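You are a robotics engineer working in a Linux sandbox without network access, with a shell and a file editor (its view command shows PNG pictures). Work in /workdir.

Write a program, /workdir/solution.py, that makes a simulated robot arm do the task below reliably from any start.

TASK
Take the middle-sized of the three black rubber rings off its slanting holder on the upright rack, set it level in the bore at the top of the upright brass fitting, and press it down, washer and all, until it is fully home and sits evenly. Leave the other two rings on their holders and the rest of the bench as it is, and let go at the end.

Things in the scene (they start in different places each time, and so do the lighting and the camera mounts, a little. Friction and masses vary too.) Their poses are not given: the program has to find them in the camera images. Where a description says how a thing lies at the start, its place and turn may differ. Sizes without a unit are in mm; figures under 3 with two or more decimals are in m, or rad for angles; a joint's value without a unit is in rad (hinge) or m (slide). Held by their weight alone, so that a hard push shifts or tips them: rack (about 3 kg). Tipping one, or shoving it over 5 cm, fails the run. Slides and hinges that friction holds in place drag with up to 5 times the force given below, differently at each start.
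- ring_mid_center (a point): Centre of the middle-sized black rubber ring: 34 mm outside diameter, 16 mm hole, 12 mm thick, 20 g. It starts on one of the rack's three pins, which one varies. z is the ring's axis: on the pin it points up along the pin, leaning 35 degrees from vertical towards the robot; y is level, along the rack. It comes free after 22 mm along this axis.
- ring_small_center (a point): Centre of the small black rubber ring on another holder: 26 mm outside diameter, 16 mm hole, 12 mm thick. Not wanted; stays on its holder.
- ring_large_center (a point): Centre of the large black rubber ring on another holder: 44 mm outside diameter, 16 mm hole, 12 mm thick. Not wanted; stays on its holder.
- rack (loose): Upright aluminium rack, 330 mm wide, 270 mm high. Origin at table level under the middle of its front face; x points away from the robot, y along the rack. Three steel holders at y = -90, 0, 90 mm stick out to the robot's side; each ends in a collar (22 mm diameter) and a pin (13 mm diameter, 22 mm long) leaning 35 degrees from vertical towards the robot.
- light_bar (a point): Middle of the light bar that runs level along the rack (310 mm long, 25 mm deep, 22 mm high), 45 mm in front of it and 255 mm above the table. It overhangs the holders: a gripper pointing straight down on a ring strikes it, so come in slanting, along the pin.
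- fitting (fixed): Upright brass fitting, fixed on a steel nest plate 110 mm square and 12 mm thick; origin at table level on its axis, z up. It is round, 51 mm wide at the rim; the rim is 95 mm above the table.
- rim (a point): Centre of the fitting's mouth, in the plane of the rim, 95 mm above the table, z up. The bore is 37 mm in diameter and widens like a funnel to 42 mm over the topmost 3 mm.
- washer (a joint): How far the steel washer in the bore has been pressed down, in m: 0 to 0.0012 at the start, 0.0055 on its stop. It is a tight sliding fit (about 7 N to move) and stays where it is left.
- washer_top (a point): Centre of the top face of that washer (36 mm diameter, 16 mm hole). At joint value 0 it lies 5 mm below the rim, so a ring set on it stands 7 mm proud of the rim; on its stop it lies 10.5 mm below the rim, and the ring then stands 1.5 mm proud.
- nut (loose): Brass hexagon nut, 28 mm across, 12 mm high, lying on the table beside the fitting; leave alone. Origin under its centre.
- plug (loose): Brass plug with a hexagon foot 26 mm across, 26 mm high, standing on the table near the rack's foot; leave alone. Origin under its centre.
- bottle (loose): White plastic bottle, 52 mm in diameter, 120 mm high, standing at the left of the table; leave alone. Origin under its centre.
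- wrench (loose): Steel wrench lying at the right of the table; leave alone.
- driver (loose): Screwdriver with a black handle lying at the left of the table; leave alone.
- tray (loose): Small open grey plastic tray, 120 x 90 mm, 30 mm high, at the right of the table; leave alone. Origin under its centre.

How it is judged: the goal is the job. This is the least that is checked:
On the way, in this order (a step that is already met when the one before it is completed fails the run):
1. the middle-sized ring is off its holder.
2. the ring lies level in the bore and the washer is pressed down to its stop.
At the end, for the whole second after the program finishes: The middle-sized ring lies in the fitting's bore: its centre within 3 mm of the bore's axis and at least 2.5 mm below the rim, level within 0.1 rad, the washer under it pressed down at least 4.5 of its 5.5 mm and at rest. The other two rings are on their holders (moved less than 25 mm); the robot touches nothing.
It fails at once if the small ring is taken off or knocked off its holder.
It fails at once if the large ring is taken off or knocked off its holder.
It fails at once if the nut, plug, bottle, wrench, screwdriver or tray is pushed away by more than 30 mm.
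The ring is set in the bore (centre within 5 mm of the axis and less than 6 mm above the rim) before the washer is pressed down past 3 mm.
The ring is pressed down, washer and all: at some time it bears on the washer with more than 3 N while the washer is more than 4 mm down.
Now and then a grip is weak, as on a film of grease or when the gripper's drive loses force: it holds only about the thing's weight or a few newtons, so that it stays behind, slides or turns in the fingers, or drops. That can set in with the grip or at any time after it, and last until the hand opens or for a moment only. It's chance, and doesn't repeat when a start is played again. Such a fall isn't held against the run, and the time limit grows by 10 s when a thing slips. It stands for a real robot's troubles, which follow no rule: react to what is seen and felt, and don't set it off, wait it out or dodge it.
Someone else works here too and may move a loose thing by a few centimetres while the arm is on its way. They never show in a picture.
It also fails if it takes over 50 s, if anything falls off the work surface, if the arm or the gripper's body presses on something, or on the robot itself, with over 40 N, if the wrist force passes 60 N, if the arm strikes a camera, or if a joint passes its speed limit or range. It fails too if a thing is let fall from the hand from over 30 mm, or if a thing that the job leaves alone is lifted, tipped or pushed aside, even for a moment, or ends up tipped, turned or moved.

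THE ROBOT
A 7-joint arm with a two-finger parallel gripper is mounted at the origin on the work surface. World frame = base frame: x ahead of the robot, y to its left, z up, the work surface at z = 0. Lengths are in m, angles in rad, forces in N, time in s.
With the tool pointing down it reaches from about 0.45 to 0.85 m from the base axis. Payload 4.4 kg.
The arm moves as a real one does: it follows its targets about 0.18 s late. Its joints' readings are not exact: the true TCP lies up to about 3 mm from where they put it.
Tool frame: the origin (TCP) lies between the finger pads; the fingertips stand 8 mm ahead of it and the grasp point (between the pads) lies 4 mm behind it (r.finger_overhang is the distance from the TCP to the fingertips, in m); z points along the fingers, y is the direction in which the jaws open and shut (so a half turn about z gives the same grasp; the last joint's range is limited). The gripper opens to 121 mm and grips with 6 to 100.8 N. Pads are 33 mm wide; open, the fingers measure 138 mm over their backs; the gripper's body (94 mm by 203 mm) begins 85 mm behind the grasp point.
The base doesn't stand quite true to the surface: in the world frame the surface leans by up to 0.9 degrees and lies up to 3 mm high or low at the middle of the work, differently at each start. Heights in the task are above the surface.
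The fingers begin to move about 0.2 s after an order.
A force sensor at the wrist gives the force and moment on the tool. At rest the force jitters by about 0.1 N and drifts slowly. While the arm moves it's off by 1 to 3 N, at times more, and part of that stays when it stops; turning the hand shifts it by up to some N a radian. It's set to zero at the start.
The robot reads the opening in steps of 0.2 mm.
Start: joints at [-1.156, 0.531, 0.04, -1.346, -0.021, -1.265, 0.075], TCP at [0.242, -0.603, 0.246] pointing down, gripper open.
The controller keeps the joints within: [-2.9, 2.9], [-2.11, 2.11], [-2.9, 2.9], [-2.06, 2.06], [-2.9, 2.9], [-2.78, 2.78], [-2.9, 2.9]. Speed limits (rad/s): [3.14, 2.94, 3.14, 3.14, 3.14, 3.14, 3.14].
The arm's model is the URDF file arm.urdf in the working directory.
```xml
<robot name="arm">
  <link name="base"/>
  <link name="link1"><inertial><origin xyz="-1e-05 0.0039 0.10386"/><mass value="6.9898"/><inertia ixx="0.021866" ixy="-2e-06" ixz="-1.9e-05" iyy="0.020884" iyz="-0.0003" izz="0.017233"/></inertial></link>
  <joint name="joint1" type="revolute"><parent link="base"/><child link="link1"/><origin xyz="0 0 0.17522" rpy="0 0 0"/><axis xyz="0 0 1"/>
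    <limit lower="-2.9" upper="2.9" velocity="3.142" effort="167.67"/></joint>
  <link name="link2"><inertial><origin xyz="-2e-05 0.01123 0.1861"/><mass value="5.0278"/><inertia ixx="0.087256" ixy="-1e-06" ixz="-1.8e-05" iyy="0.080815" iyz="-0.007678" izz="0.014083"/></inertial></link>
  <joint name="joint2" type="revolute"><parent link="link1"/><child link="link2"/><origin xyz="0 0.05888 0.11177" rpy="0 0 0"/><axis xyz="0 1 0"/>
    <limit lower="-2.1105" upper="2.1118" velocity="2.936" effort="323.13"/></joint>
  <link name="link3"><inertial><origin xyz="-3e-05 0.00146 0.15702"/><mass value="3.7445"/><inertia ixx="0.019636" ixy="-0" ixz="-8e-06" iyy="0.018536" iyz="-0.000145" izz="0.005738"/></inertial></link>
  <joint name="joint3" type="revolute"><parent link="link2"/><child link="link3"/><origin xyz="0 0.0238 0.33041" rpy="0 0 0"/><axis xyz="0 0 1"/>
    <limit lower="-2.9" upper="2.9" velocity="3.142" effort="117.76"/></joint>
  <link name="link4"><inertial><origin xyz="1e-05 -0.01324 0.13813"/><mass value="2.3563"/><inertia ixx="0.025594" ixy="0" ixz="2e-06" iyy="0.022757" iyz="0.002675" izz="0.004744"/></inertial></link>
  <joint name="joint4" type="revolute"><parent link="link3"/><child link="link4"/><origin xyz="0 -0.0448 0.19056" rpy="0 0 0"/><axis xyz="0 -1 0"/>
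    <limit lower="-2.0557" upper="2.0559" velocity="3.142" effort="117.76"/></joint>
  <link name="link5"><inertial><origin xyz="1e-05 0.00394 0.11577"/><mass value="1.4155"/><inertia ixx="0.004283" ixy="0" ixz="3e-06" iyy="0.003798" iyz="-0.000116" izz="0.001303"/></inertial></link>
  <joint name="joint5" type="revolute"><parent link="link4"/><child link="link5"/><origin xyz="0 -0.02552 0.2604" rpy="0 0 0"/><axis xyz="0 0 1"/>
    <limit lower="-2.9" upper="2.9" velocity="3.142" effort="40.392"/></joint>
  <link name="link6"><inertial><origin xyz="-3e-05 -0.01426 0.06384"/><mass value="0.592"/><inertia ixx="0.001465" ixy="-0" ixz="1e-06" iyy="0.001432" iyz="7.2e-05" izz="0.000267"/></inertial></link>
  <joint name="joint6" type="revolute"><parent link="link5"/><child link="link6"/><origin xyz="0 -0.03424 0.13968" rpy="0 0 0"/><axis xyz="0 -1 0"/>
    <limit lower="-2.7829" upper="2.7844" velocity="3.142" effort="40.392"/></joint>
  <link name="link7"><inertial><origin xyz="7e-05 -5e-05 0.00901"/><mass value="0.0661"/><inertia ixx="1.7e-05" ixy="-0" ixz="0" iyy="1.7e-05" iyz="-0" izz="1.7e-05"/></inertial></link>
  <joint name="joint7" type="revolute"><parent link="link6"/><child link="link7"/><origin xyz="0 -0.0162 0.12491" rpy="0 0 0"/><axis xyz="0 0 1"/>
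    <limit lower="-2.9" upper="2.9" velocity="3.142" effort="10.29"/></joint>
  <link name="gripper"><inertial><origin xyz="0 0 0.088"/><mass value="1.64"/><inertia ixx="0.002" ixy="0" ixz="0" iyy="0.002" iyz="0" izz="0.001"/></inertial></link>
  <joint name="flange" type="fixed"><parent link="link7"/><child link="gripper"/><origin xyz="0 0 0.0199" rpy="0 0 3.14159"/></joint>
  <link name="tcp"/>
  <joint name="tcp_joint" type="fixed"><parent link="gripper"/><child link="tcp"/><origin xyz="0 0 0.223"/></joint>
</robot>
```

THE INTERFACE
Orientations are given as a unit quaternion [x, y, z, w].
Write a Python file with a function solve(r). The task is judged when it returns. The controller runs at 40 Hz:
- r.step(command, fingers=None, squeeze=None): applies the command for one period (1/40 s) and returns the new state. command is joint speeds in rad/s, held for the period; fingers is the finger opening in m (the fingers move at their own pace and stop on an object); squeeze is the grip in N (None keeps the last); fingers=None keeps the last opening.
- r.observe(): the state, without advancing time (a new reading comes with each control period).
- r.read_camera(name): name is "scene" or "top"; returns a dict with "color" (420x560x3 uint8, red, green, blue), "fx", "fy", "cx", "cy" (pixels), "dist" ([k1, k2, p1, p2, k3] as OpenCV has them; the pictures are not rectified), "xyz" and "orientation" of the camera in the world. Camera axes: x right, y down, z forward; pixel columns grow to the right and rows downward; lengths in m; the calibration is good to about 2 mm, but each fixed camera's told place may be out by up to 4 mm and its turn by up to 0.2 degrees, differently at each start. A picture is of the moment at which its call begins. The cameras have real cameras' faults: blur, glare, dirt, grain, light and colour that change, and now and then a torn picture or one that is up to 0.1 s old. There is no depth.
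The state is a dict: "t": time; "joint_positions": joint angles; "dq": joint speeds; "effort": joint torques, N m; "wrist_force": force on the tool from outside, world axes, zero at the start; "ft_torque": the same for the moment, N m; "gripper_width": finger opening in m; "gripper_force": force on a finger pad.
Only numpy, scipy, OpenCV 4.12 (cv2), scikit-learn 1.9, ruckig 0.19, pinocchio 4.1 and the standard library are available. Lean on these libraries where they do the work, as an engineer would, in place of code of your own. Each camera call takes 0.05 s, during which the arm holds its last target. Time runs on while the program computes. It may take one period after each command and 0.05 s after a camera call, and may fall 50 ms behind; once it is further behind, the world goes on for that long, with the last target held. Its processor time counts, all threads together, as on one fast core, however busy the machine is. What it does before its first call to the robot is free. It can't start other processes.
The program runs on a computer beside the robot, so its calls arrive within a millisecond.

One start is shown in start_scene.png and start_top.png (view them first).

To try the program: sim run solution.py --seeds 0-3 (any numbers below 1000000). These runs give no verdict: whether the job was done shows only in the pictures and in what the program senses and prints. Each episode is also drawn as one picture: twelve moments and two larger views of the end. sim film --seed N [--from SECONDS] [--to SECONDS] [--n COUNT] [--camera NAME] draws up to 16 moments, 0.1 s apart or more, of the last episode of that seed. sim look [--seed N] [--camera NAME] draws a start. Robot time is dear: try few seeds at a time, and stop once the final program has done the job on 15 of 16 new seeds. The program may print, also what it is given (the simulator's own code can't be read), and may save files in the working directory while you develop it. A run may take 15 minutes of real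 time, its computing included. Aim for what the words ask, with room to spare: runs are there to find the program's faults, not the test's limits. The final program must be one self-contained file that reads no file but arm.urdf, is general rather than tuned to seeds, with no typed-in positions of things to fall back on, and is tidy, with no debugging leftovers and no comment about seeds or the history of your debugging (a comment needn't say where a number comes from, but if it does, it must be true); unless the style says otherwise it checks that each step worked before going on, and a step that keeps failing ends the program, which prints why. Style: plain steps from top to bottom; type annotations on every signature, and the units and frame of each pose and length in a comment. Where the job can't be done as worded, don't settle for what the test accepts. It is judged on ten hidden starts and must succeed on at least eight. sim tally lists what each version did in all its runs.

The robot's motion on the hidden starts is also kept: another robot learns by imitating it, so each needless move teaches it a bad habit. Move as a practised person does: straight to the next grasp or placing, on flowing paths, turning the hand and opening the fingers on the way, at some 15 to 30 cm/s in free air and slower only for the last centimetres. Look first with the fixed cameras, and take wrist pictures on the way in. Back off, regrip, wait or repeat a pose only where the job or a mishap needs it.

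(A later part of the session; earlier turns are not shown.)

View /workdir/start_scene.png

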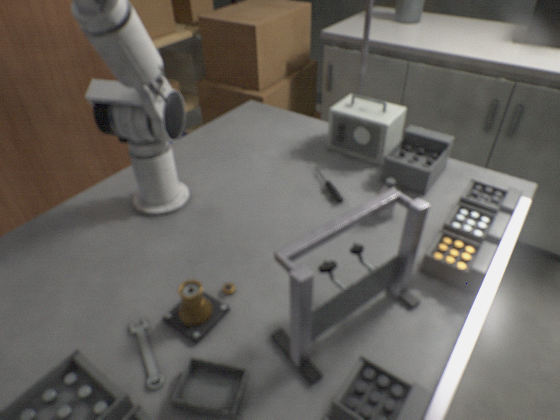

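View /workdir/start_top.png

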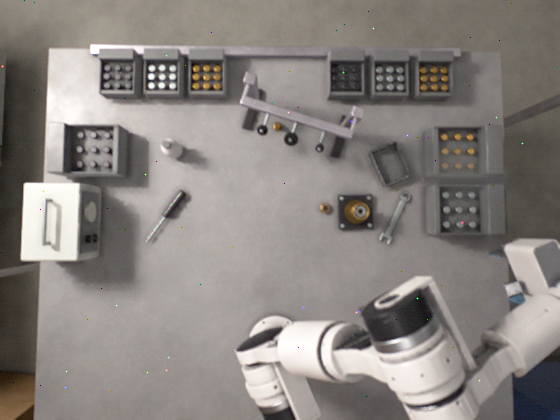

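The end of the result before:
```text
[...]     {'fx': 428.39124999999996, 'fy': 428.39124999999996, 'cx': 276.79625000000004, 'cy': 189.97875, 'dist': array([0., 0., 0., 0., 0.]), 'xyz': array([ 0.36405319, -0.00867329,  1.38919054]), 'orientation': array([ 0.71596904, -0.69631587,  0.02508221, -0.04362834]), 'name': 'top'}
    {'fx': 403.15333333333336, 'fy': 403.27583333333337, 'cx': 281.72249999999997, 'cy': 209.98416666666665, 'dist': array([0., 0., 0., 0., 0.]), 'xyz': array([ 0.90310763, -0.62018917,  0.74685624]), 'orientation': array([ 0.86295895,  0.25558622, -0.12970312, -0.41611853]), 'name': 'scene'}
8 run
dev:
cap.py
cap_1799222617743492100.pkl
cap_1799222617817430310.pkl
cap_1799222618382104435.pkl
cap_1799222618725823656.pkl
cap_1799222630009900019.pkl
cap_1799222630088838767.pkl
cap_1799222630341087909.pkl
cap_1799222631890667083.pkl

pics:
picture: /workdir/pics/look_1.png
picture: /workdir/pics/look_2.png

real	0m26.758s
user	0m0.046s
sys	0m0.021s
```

```bash
cd /workdir; cat > dev/load.py <<'E'
import pickle,glob,numpy as np,cv2
X=[0.3919,0.39398,0.38247,0.37849,0.3896,0.38582,0.42844,0.36405]
def caps():
    d={}
    for f in glob.glob('/workdir/dev/cap_*.pkl'):
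        c=pickle.load(open(f,'rb')); d[int(np.argmin(abs(np.array(X)-c[0]['xyz'][0])))]=c
    return dict(sorted(d.items()))
E
cd dev; python -c "
from load import *
D=caps()
T=[cv2.resize(np.mean([x['color'] for x in c[0::2]],0).astype('u1')[40:280,170:430,::-1],None,fx=2,fy=2,interpolation=cv2.INTER_CUBIC) for c in D.values()]
S=[cv2.resize(np.mean([x['color'] for x in c[1::2]],0).astype('u1')[150:390,150:470,::-1],None,fx=1.6,fy=1.6,interpolation=cv2.INTER_CUBIC) for c in D.values()]
cv2.imwrite('/tmp/a.png',np.vstack([np.hstack(T[:4]),np.hstack(T[4:])]))
cv2.imwrite('/tmp/b.png',np.vstack([np.hstack(S[:4]),np.hstack(S[4:])]))
"
```

View /tmp/a.png

View /tmp/b.png

View /workdir/pics/look_1.png

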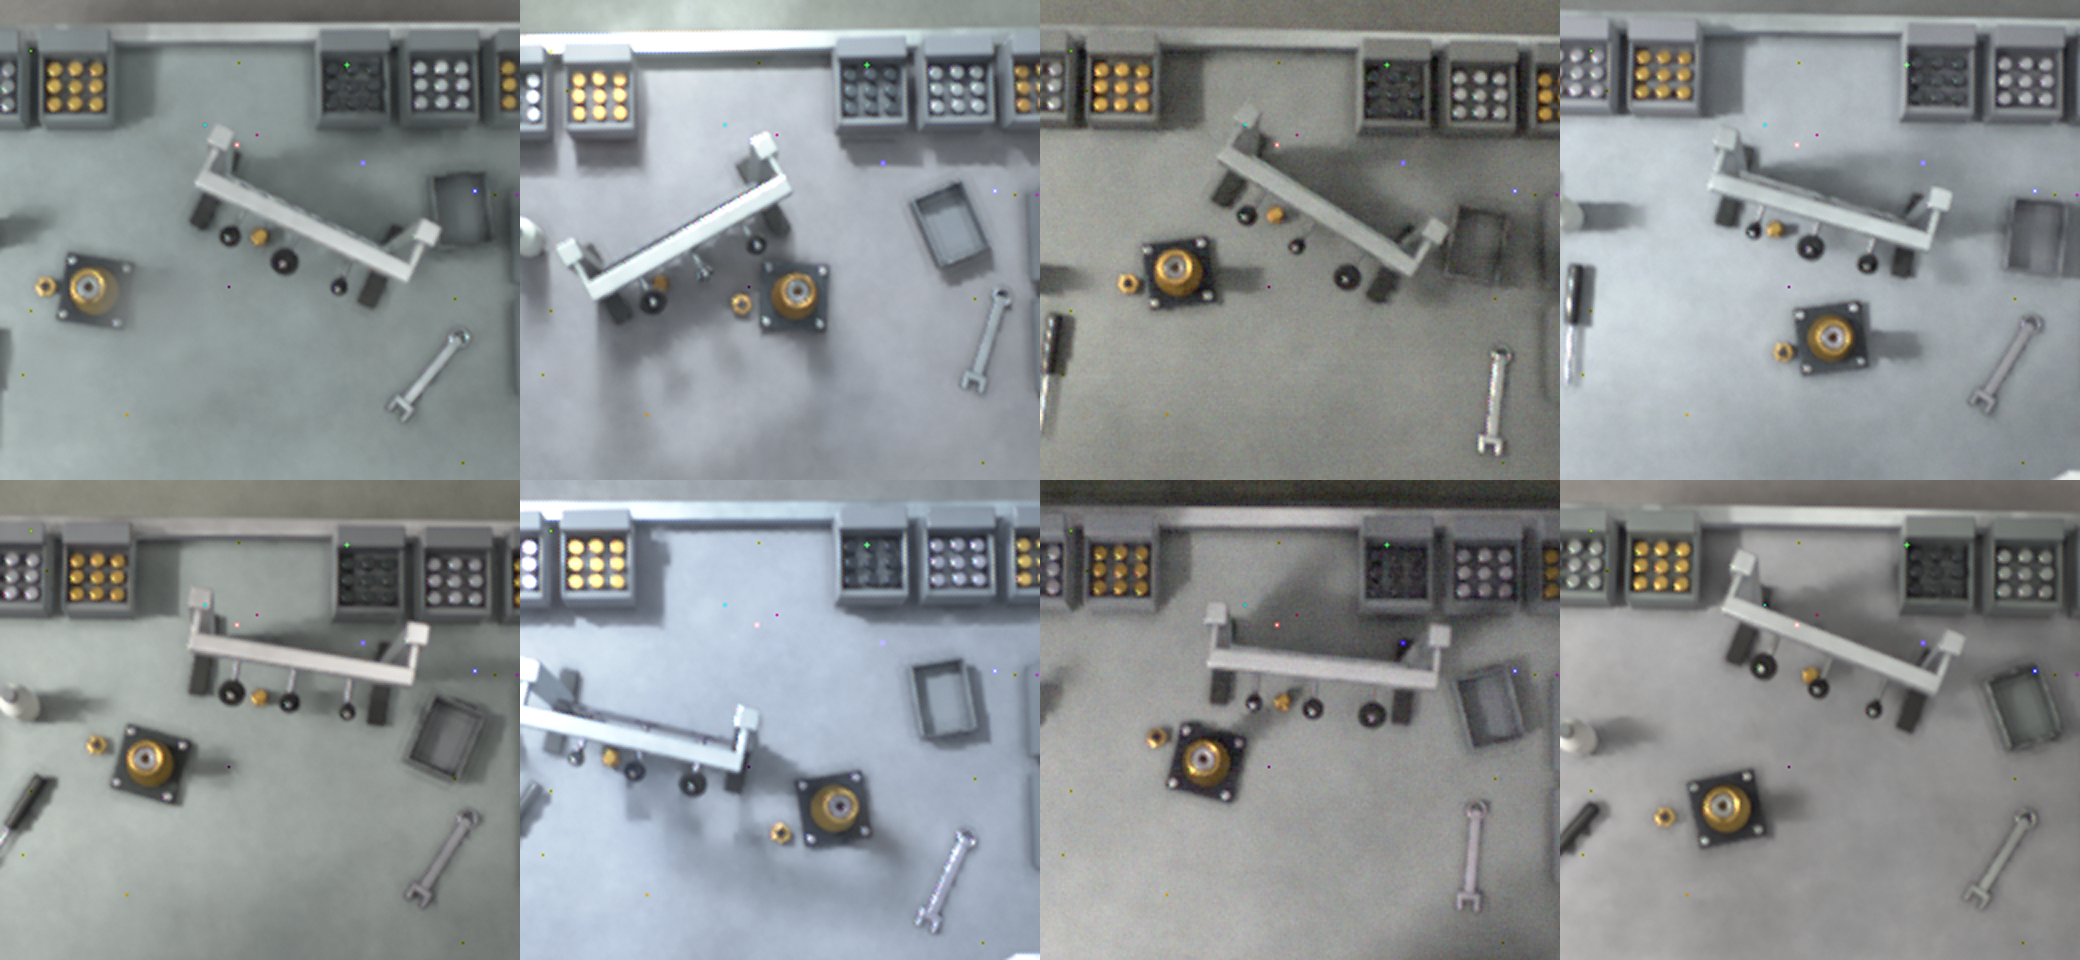

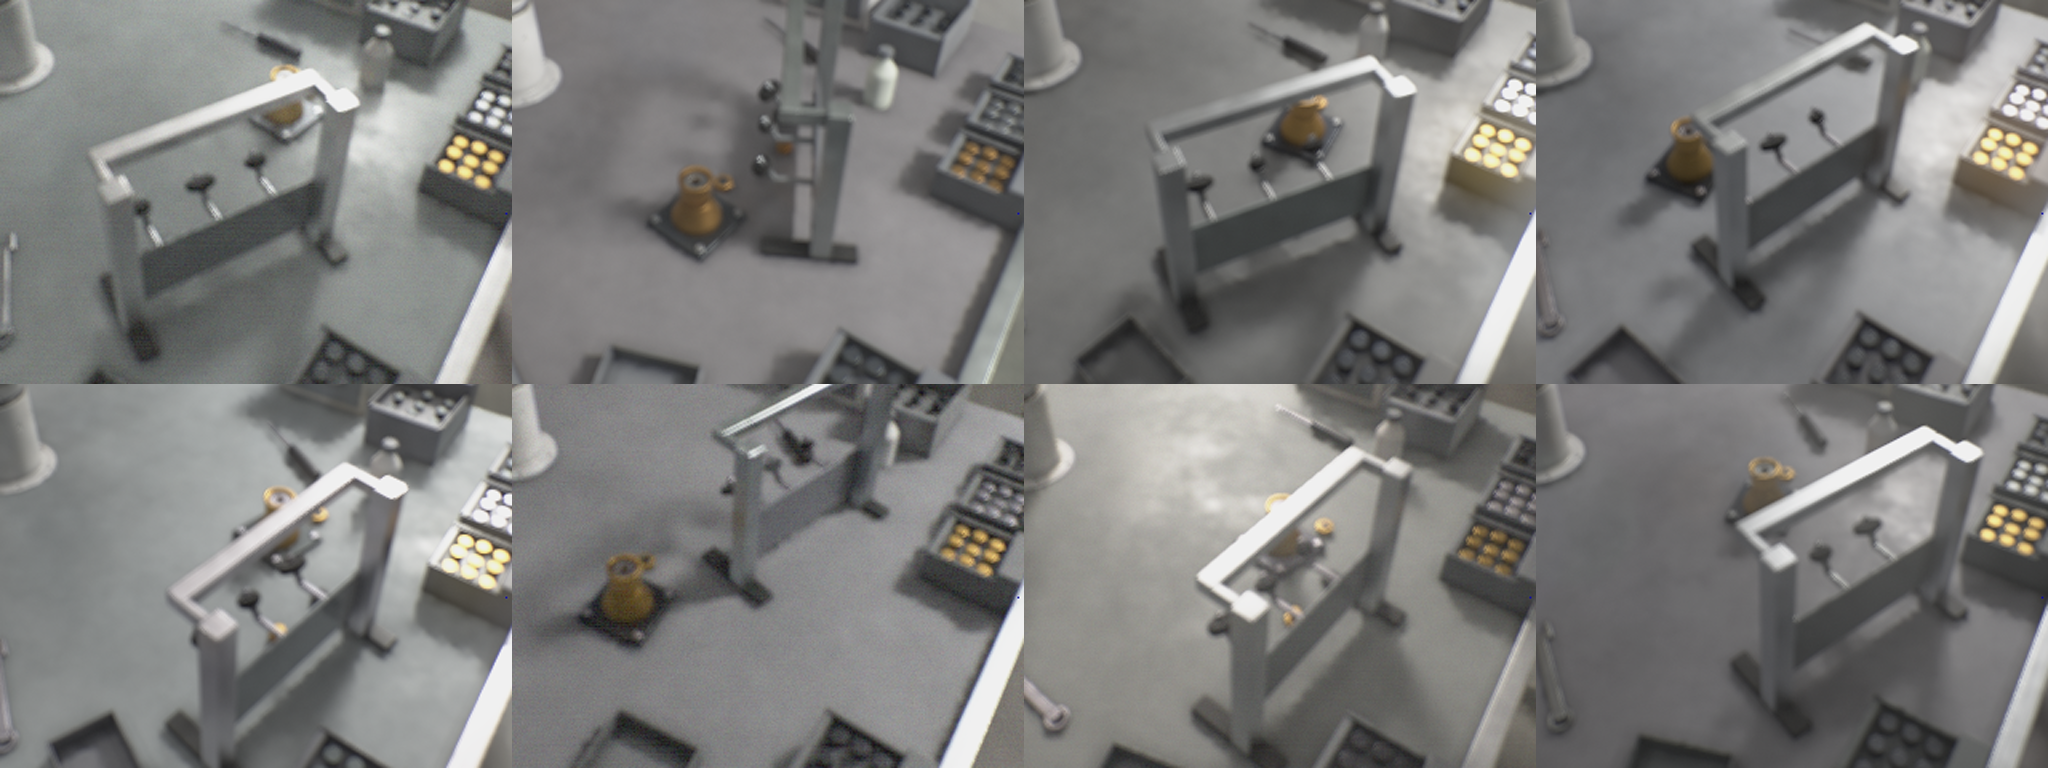

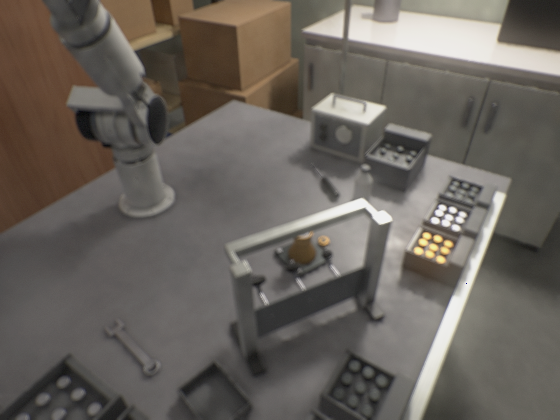

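```bash
cd /workdir/dev; cat > z.py <<'E'
from load import *
from scipy.spatial.transform import Rotation as R
D=caps()
F=[(88,287),(278,292),(135,268),(272,338),(145,279),(320,326),(163,279),(162,326)]
Rg=[(285,262),(183,270),(257,245),(250,247),(289,222),(114,291),(273,228),(258,208)]
A=[];B=[]
for c,f,g in zip(D.values(),F,Rg):
    im=np.median([x['color'] for x in c[0::2]],0).astype('u1')[...,::-1]
    u,v=170+f[0]//2,40+f[1]//2
    A.append(cv2.resize(im[v-20:v+20,u-20:u+20],None,fx=10,fy=10,interpolation=cv2.INTER_CUBIC))
    u,v=170+g[0]//2,40+g[1]//2
    B.append(cv2.resize(im[v-28:v+24,u-50:u+50],None,fx=8,fy=8,interpolation=cv2.INTER_CUBIC))
cv2.imwrite('/tmp/a.png',np.vstack([np.hstack(A[:4]),np.hstack(A[4:])]))
cv2.imwrite('/tmp/b.png',np.vstack([np.hstack(B[i:i+2]) for i in range(0,8,2)]))
def ray(c,u,v):
    d=R.from_quat(c['orientation']).apply([(u-c['cx'])/c['fx'],(v-c['cy'])/c['fy'],1]); return c['xyz'],d/np.linalg.norm(d)
def tri(s,t,sc):
    rs=[ray(D[s][0],170+t[0]/2-.25,40+t[1]/2-.25),ray(D[s][1],150+sc[0]/1.6-.2,150+sc[1]/1.6-.2)]
    M=sum(np.eye(3)-np.outer(d,d) for o,d in rs);b=sum((np.eye(3)-np.outer(d,d))@o for o,d in rs)
    p=np.linalg.solve(M,b);print(s,p.round(4),np.linalg.norm(np.cross(p-rs[0][0],rs[0][1])).round(4))
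tri(0,(285,262),(200,183));tri(0,(230,236),(255,161));tri(0,(339,287),(141,207))
tri(1,(236,245),(761-512,164));tri(1,(133,301),(769-512,91))
tri(2,(307,277),(1198-1024,184));tri(2,(257,245),(1257-1024,162))
tri(3,(250,247),(1773-1536,142));tri(3,(193,230),(1817-1536,117))
tri(4,(289,222),(248,600-384));tri(7,(258,208),(1820-1536,552-384));tri(7,(204,186),(1867-1536,526-384))
tri(1,(278,292),(696-512,177));tri(5,(320,326),(623-512,563-384));tri(7,(162,326),(1765-1536,466-384))
E
python z.py
```

View /tmp/a.png

View /tmp/b.png

```text
0 [ 0.5484 -0.1045  0.1169] 0.0019
0 [ 0.5877 -0.023   0.1168] 0.0022
0 [ 0.5101 -0.1849  0.1162] 0.0026
1 [ 0.5781 -0.0193  0.1016] 0.0004
1 [0.4949 0.1398 0.1007] 0.0007
2 [ 0.5319 -0.1394  0.1116] 0.0017
2 [ 0.5783 -0.0626  0.1178] 0.0024
3 [ 0.5537 -0.0224  0.1097] 0.0002
3 [0.5776 0.0649 0.1094] 0.0006
4 [ 0.6206 -0.0898  0.1129] 0.0005
7 [ 0.6304 -0.0352  0.1145] 0.0006
7 [0.6623 0.0474 0.1152] 0.0009
1 [ 0.5062 -0.0826  0.0867] 0.0003
5 [ 0.441  -0.1557  0.0947] 0.0009
7 [0.4503 0.1059 0.1003] 0.0023
```

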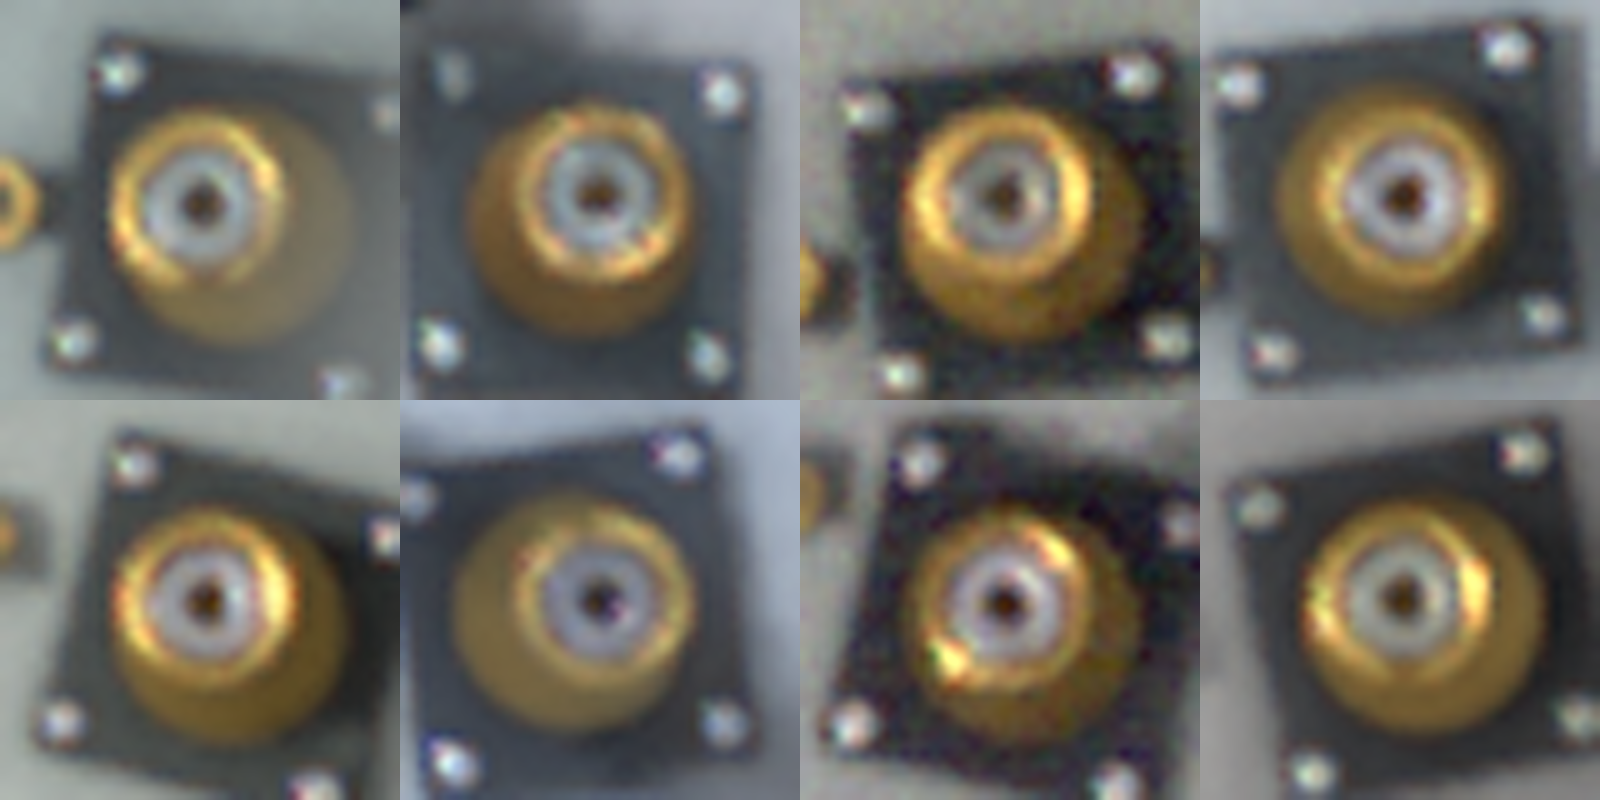

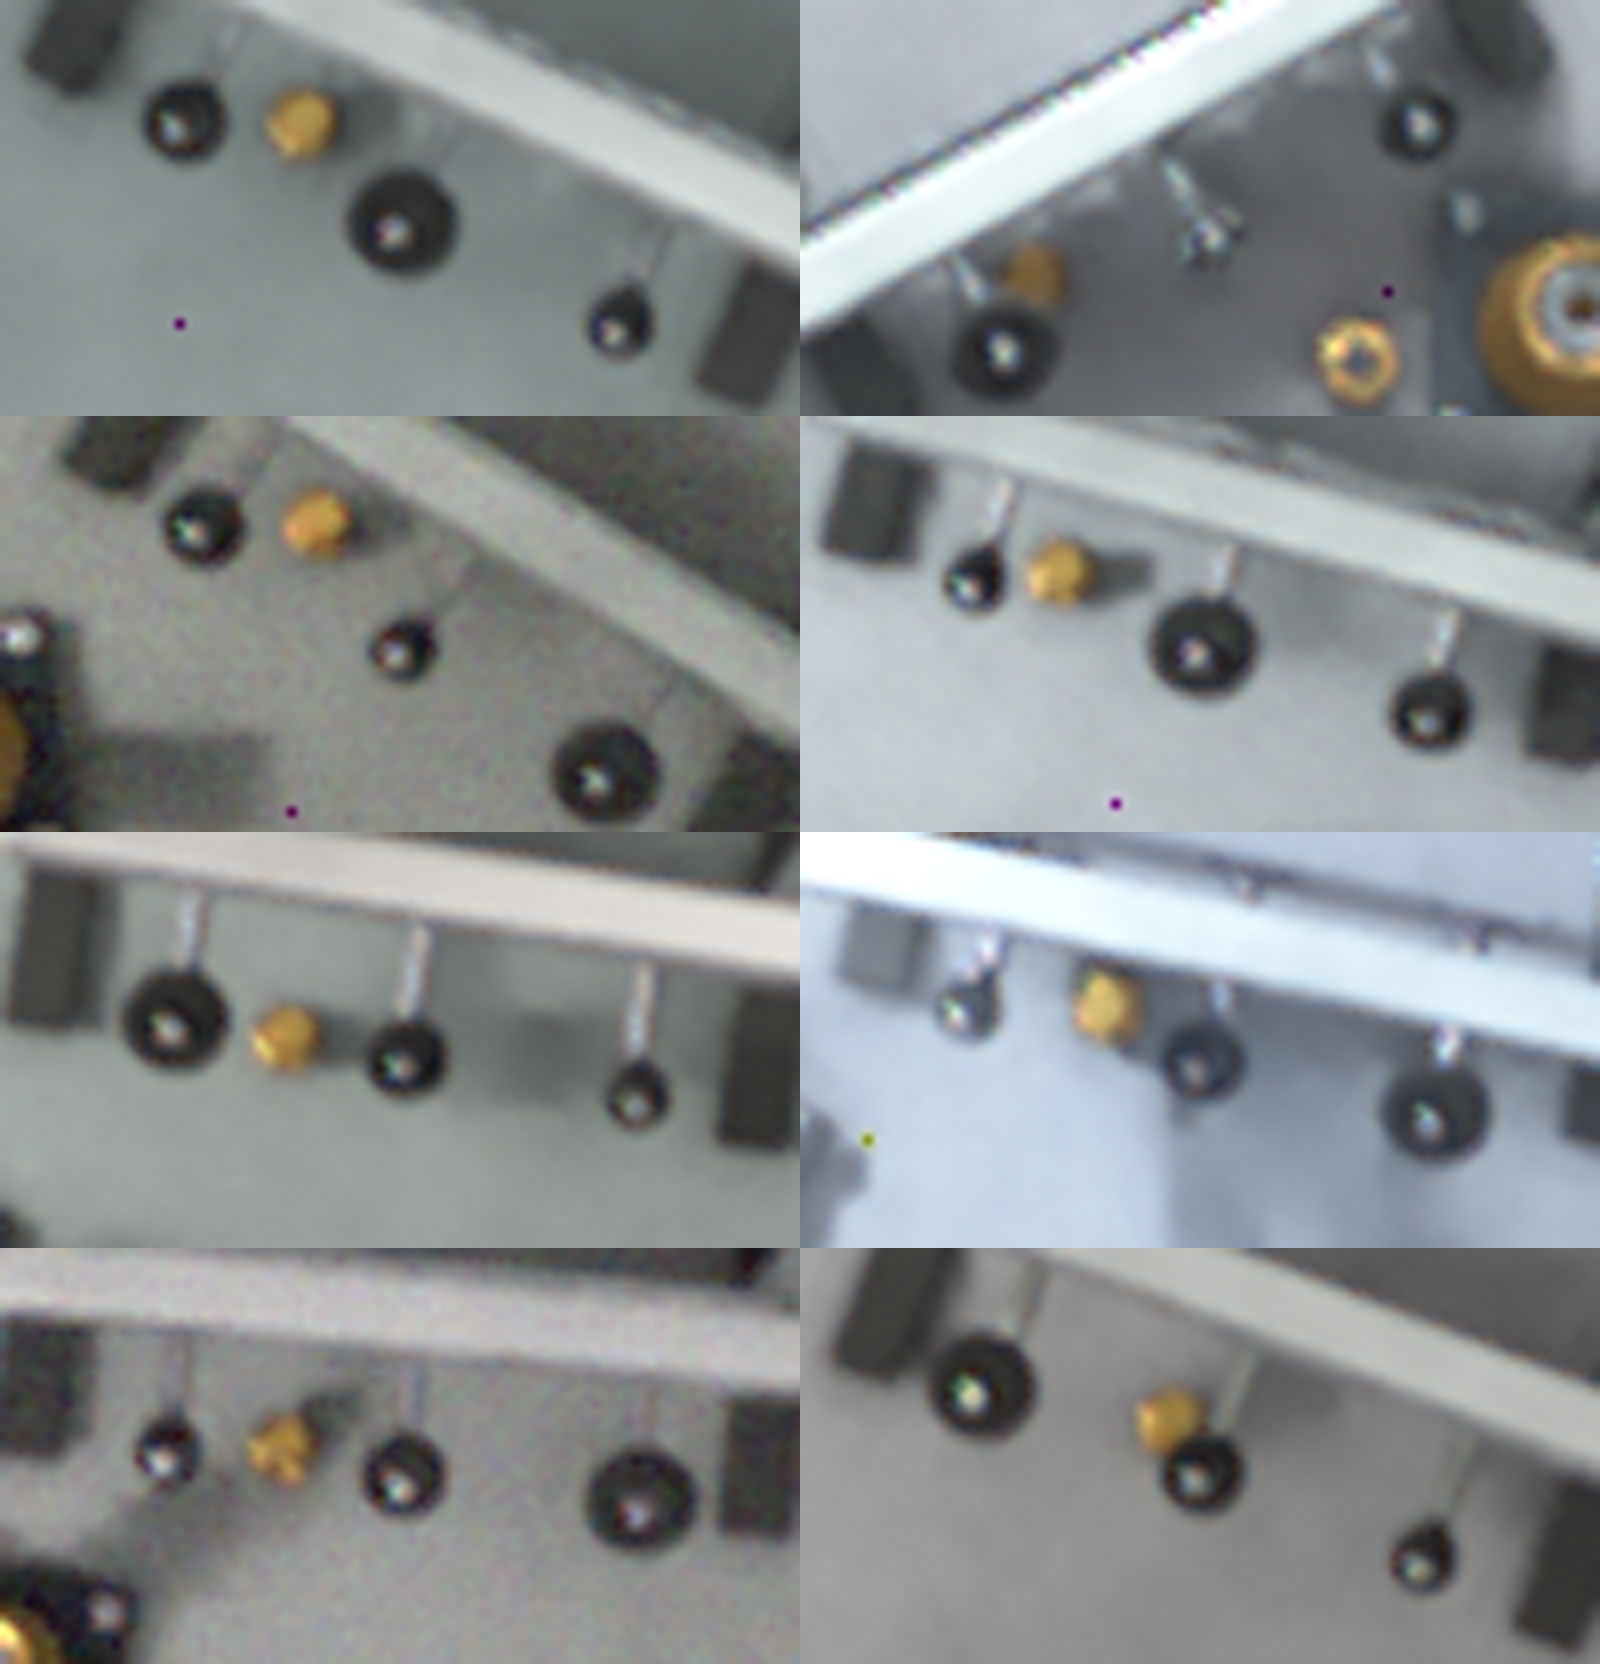

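```bash
cd /workdir/dev; cat > ik.py <<'E'
import numpy as np, pinocchio as pin
from scipy.optimize import least_squares, minimize
from scipy.spatial.transform import Rotation as R
np.set_printoptions(precision=3,suppress=True,linewidth=160)
m=pin.buildModelFromUrdf('/workdir/arm.urdf'); d=m.createData(); f=m.getFrameId('tcp')
LIM=np.array([2.9,2.11,2.9,2.06,2.9,2.78,2.9])
Q0=np.array([-1.156,0.531,0.04,-1.346,-0.021,-1.265,0.075])
def fk(q):
    pin.framesForwardKinematics(m,d,q); return d.oMf[f].copy()
def ori(yaw,tilt,flip=0):
    return (R.from_euler('z',yaw)*R.from_euler('y',np.pi-tilt)*R.from_euler('z',np.pi*flip)).as_matrix()
def err(q,p,Rm):
    T=fk(q); return np.r_[T.translation-p,0.3*pin.log3(T.rotation@Rm.T)]
if __name__=='__main__':
    print(fk(Q0))
    rng=np.random.default_rng(0)
    for p,yaw in [((.588,-.023),-25),((.578,-.019),28),((.53,-.11),-16),((.52,.17),-12),((.62,-.09),-10),((.51,-.185),-25),((.66,0),0)]:
      for tilt in (35,25):
        P=np.r_[p,.118];Rm=ori(np.radians(yaw),np.radians(tilt));sol=[]
        for k in range(40):
            q0=Q0+rng.normal(size=7)*[1,.3,1.2,.2,1.2,.5,1]
            s=minimize(lambda q:-q[3]*10+.01*np.sum((q-Q0)**2),np.clip(q0,-LIM,LIM),method='SLSQP',bounds=[(-l,l) if i!=3 else (-2.6,0) for i,l in enumerate(LIM)],constraints={'type':'eq','fun':lambda q:err(q,P,Rm)})
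            if np.abs(err(s.x,P,Rm)).max()<1e-4: sol.append(s.x)
        sol.sort(key=lambda q:-q[3]); print(p,yaw,tilt)
        seen=[]
        for q in sol:
            if all(np.abs(q-s).max()>.3 for s in seen) and len(seen)<4: seen.append(q); print('   ',q)
E
python ik.py
```

```text
  R =
    0.371495    -0.928435  0.000206058
   -0.928435    -0.371495  9.34481e-05
-1.02111e-05 -0.000226027           -1
  p =  0.24134 -0.60341 0.246535

(0.588, -0.023) -25 35
    [ 0.916  1.142 -1.379 -1.961  1.654 -0.745  2.39 ]
    [ 0.346  0.459 -0.363 -2.071  2.222  0.151  1.378]
    [ 0.758  0.654 -0.703 -2.074  0.469 -0.051 -2.9  ]
    [ 0.436  0.501 -0.539 -2.18  -2.9   -0.037  0.217]
(0.588, -0.023) -25 25
    [ 2.511 -1.072 -1.439 -1.82   1.651  1.602  1.652]
    [ 0.819  1.222 -1.479 -1.823  1.5   -1.032  2.529]
    [ 0.817  0.96  -1.187 -1.835  1.224 -0.703  2.683]
    [ 0.636  0.614 -0.65  -1.947  0.385 -0.326 -2.9  ]
(0.578, -0.019) 28 35
    [ 2.105 -1.145 -1.407 -1.944  1.727  1.017  0.538]
    [ 0.448  1.08  -1.33  -1.945  1.764 -1.415  1.132]
    [ 2.595 -0.502 -2.499 -2.166 -2.9    0.02  -0.777]
    [ 0.461  1.12  -1.306 -2.196 -1.295  1.467 -2.256]
(0.578, -0.019) 28 25
    [ 0.521  1.124 -1.398 -1.817  1.606 -1.387  1.351]
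    [-0.763  1.971  2.9   -2.064  1.393  2.515  0.283]
    [-2.56  -0.387  2.652 -2.135  0.954 -0.389  1.965]
    [-2.851 -0.365  2.9   -2.285 -1.912  0.27  -1.572]
(0.53, -0.11) -16 35
    [ 0.633  0.99  -1.337 -2.13   1.844 -0.89   1.706]
    [ 2.187 -0.969 -1.413 -2.131  1.539  1.343  1.58 ]
    [-0.094  0.314 -0.021 -2.281  0.997  0.106  2.287]
    [ 0.246  0.407 -0.353 -2.342 -0.001  0.182 -2.9  ]
(0.53, -0.11) -16 25
    [ 2.185 -1.009 -1.412 -1.969  1.718  1.387  1.372]
    [ 0.61   1.075 -1.413 -1.97   1.572 -1.037  1.992]
    [ 0.094  0.36  -0.21  -2.208 -0.051 -0.152 -2.9  ]
    [ 0.612  0.97  -1.301 -2.223 -1.437  0.902 -1.437]
(0.52, 0.17) -12 35
    [ 1.365  1.177 -1.418 -2.016  1.583 -0.72   2.598]
    [ 1.289  0.735 -0.874 -2.093  0.67  -0.126 -2.9  ]
    [ 0.885  0.469 -0.505 -2.109  2.265  0.201  1.52 ]
    [-2.311 -2.106  0.179 -2.194  2.007 -2.439  2.9  ]
(0.52, 0.17) -12 25
    [ 2.892 -1.049 -1.425 -1.89   1.693  1.666  1.867]
    [ 1.248  1.23  -1.505 -1.895  1.461 -1.008  2.669]
    [ 1.134  1.554 -1.843 -1.907  1.698 -1.453  2.578]
    [ 1.163  0.681 -0.838 -1.981  0.568 -0.371 -2.9  ]
(0.62, -0.09) -10 35
    [ 0.605  1.082 -1.33  -1.929  1.807 -0.953  1.815]
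    [ 2.274 -1.06  -1.461 -1.931  1.49   1.317  1.348]
    [-0.377  0.391  0.203 -2.115  2.076  0.063  1.009]
    [ 2.275 -1.208 -1.363 -2.174 -1.769 -1.502 -1.595]
(0.62, -0.09) -10 25
    [ 0.573  1.168 -1.419 -1.766  1.586 -1.121  2.066]
    [-2.9   -2.022  0.352 -2.004  2.428 -2.515  2.626]
    [ 2.299 -1.151 -1.374 -2.017 -1.54  -1.48  -1.731]
    [-0.021  0.437 -0.044 -2.038 -0.134 -0.236 -2.9  ]
(0.51, -0.185) -25 35
    [ 0.497  0.993 -1.338 -2.126  1.841 -0.88   1.729]
    [-0.041  0.39  -0.409 -2.208  1.917 -0.123  1.321]
    [-0.201  0.323 -0.06  -2.269  1.027  0.101  2.274]
    [-0.005  0.368 -0.229 -2.297  0.472  0.123  2.897]
(0.51, -0.185) -25 25
    [ 0.47   1.079 -1.414 -1.967  1.57  -1.033  2.013]
    [-0.025  0.368 -0.234 -2.199 -0.032 -0.156 -2.9  ]
    [-2.9   -1.946  0.591 -2.203  1.949 -2.407  2.202]
    [-0.726  0.286  0.325 -2.233  2.705  0.218  0.41 ]
(0.66, 0) 0 35
    [ 0.708  1.113 -1.328 -1.847  1.798 -0.982  1.839]
    [ 2.429 -1.092 -1.475 -1.85   1.481  1.296  1.244]
    [-2.681 -0.434  2.9   -2.086  2.225  0.068  1.17 ]
    [ 0.726  1.191 -1.323 -2.093 -1.128  1.083 -1.568]
(0.66, 0) 0 25
    [ 2.468 -1.136 -1.445 -1.681  1.638  1.421  1.067]
    [ 0.675  1.196 -1.418 -1.681  1.593 -1.151  2.082]
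    [-2.797 -2.024  0.318 -1.928  2.559 -2.485  2.718]
    [ 2.466 -1.197 -1.37  -1.932 -1.572 -1.5   -1.831]
```

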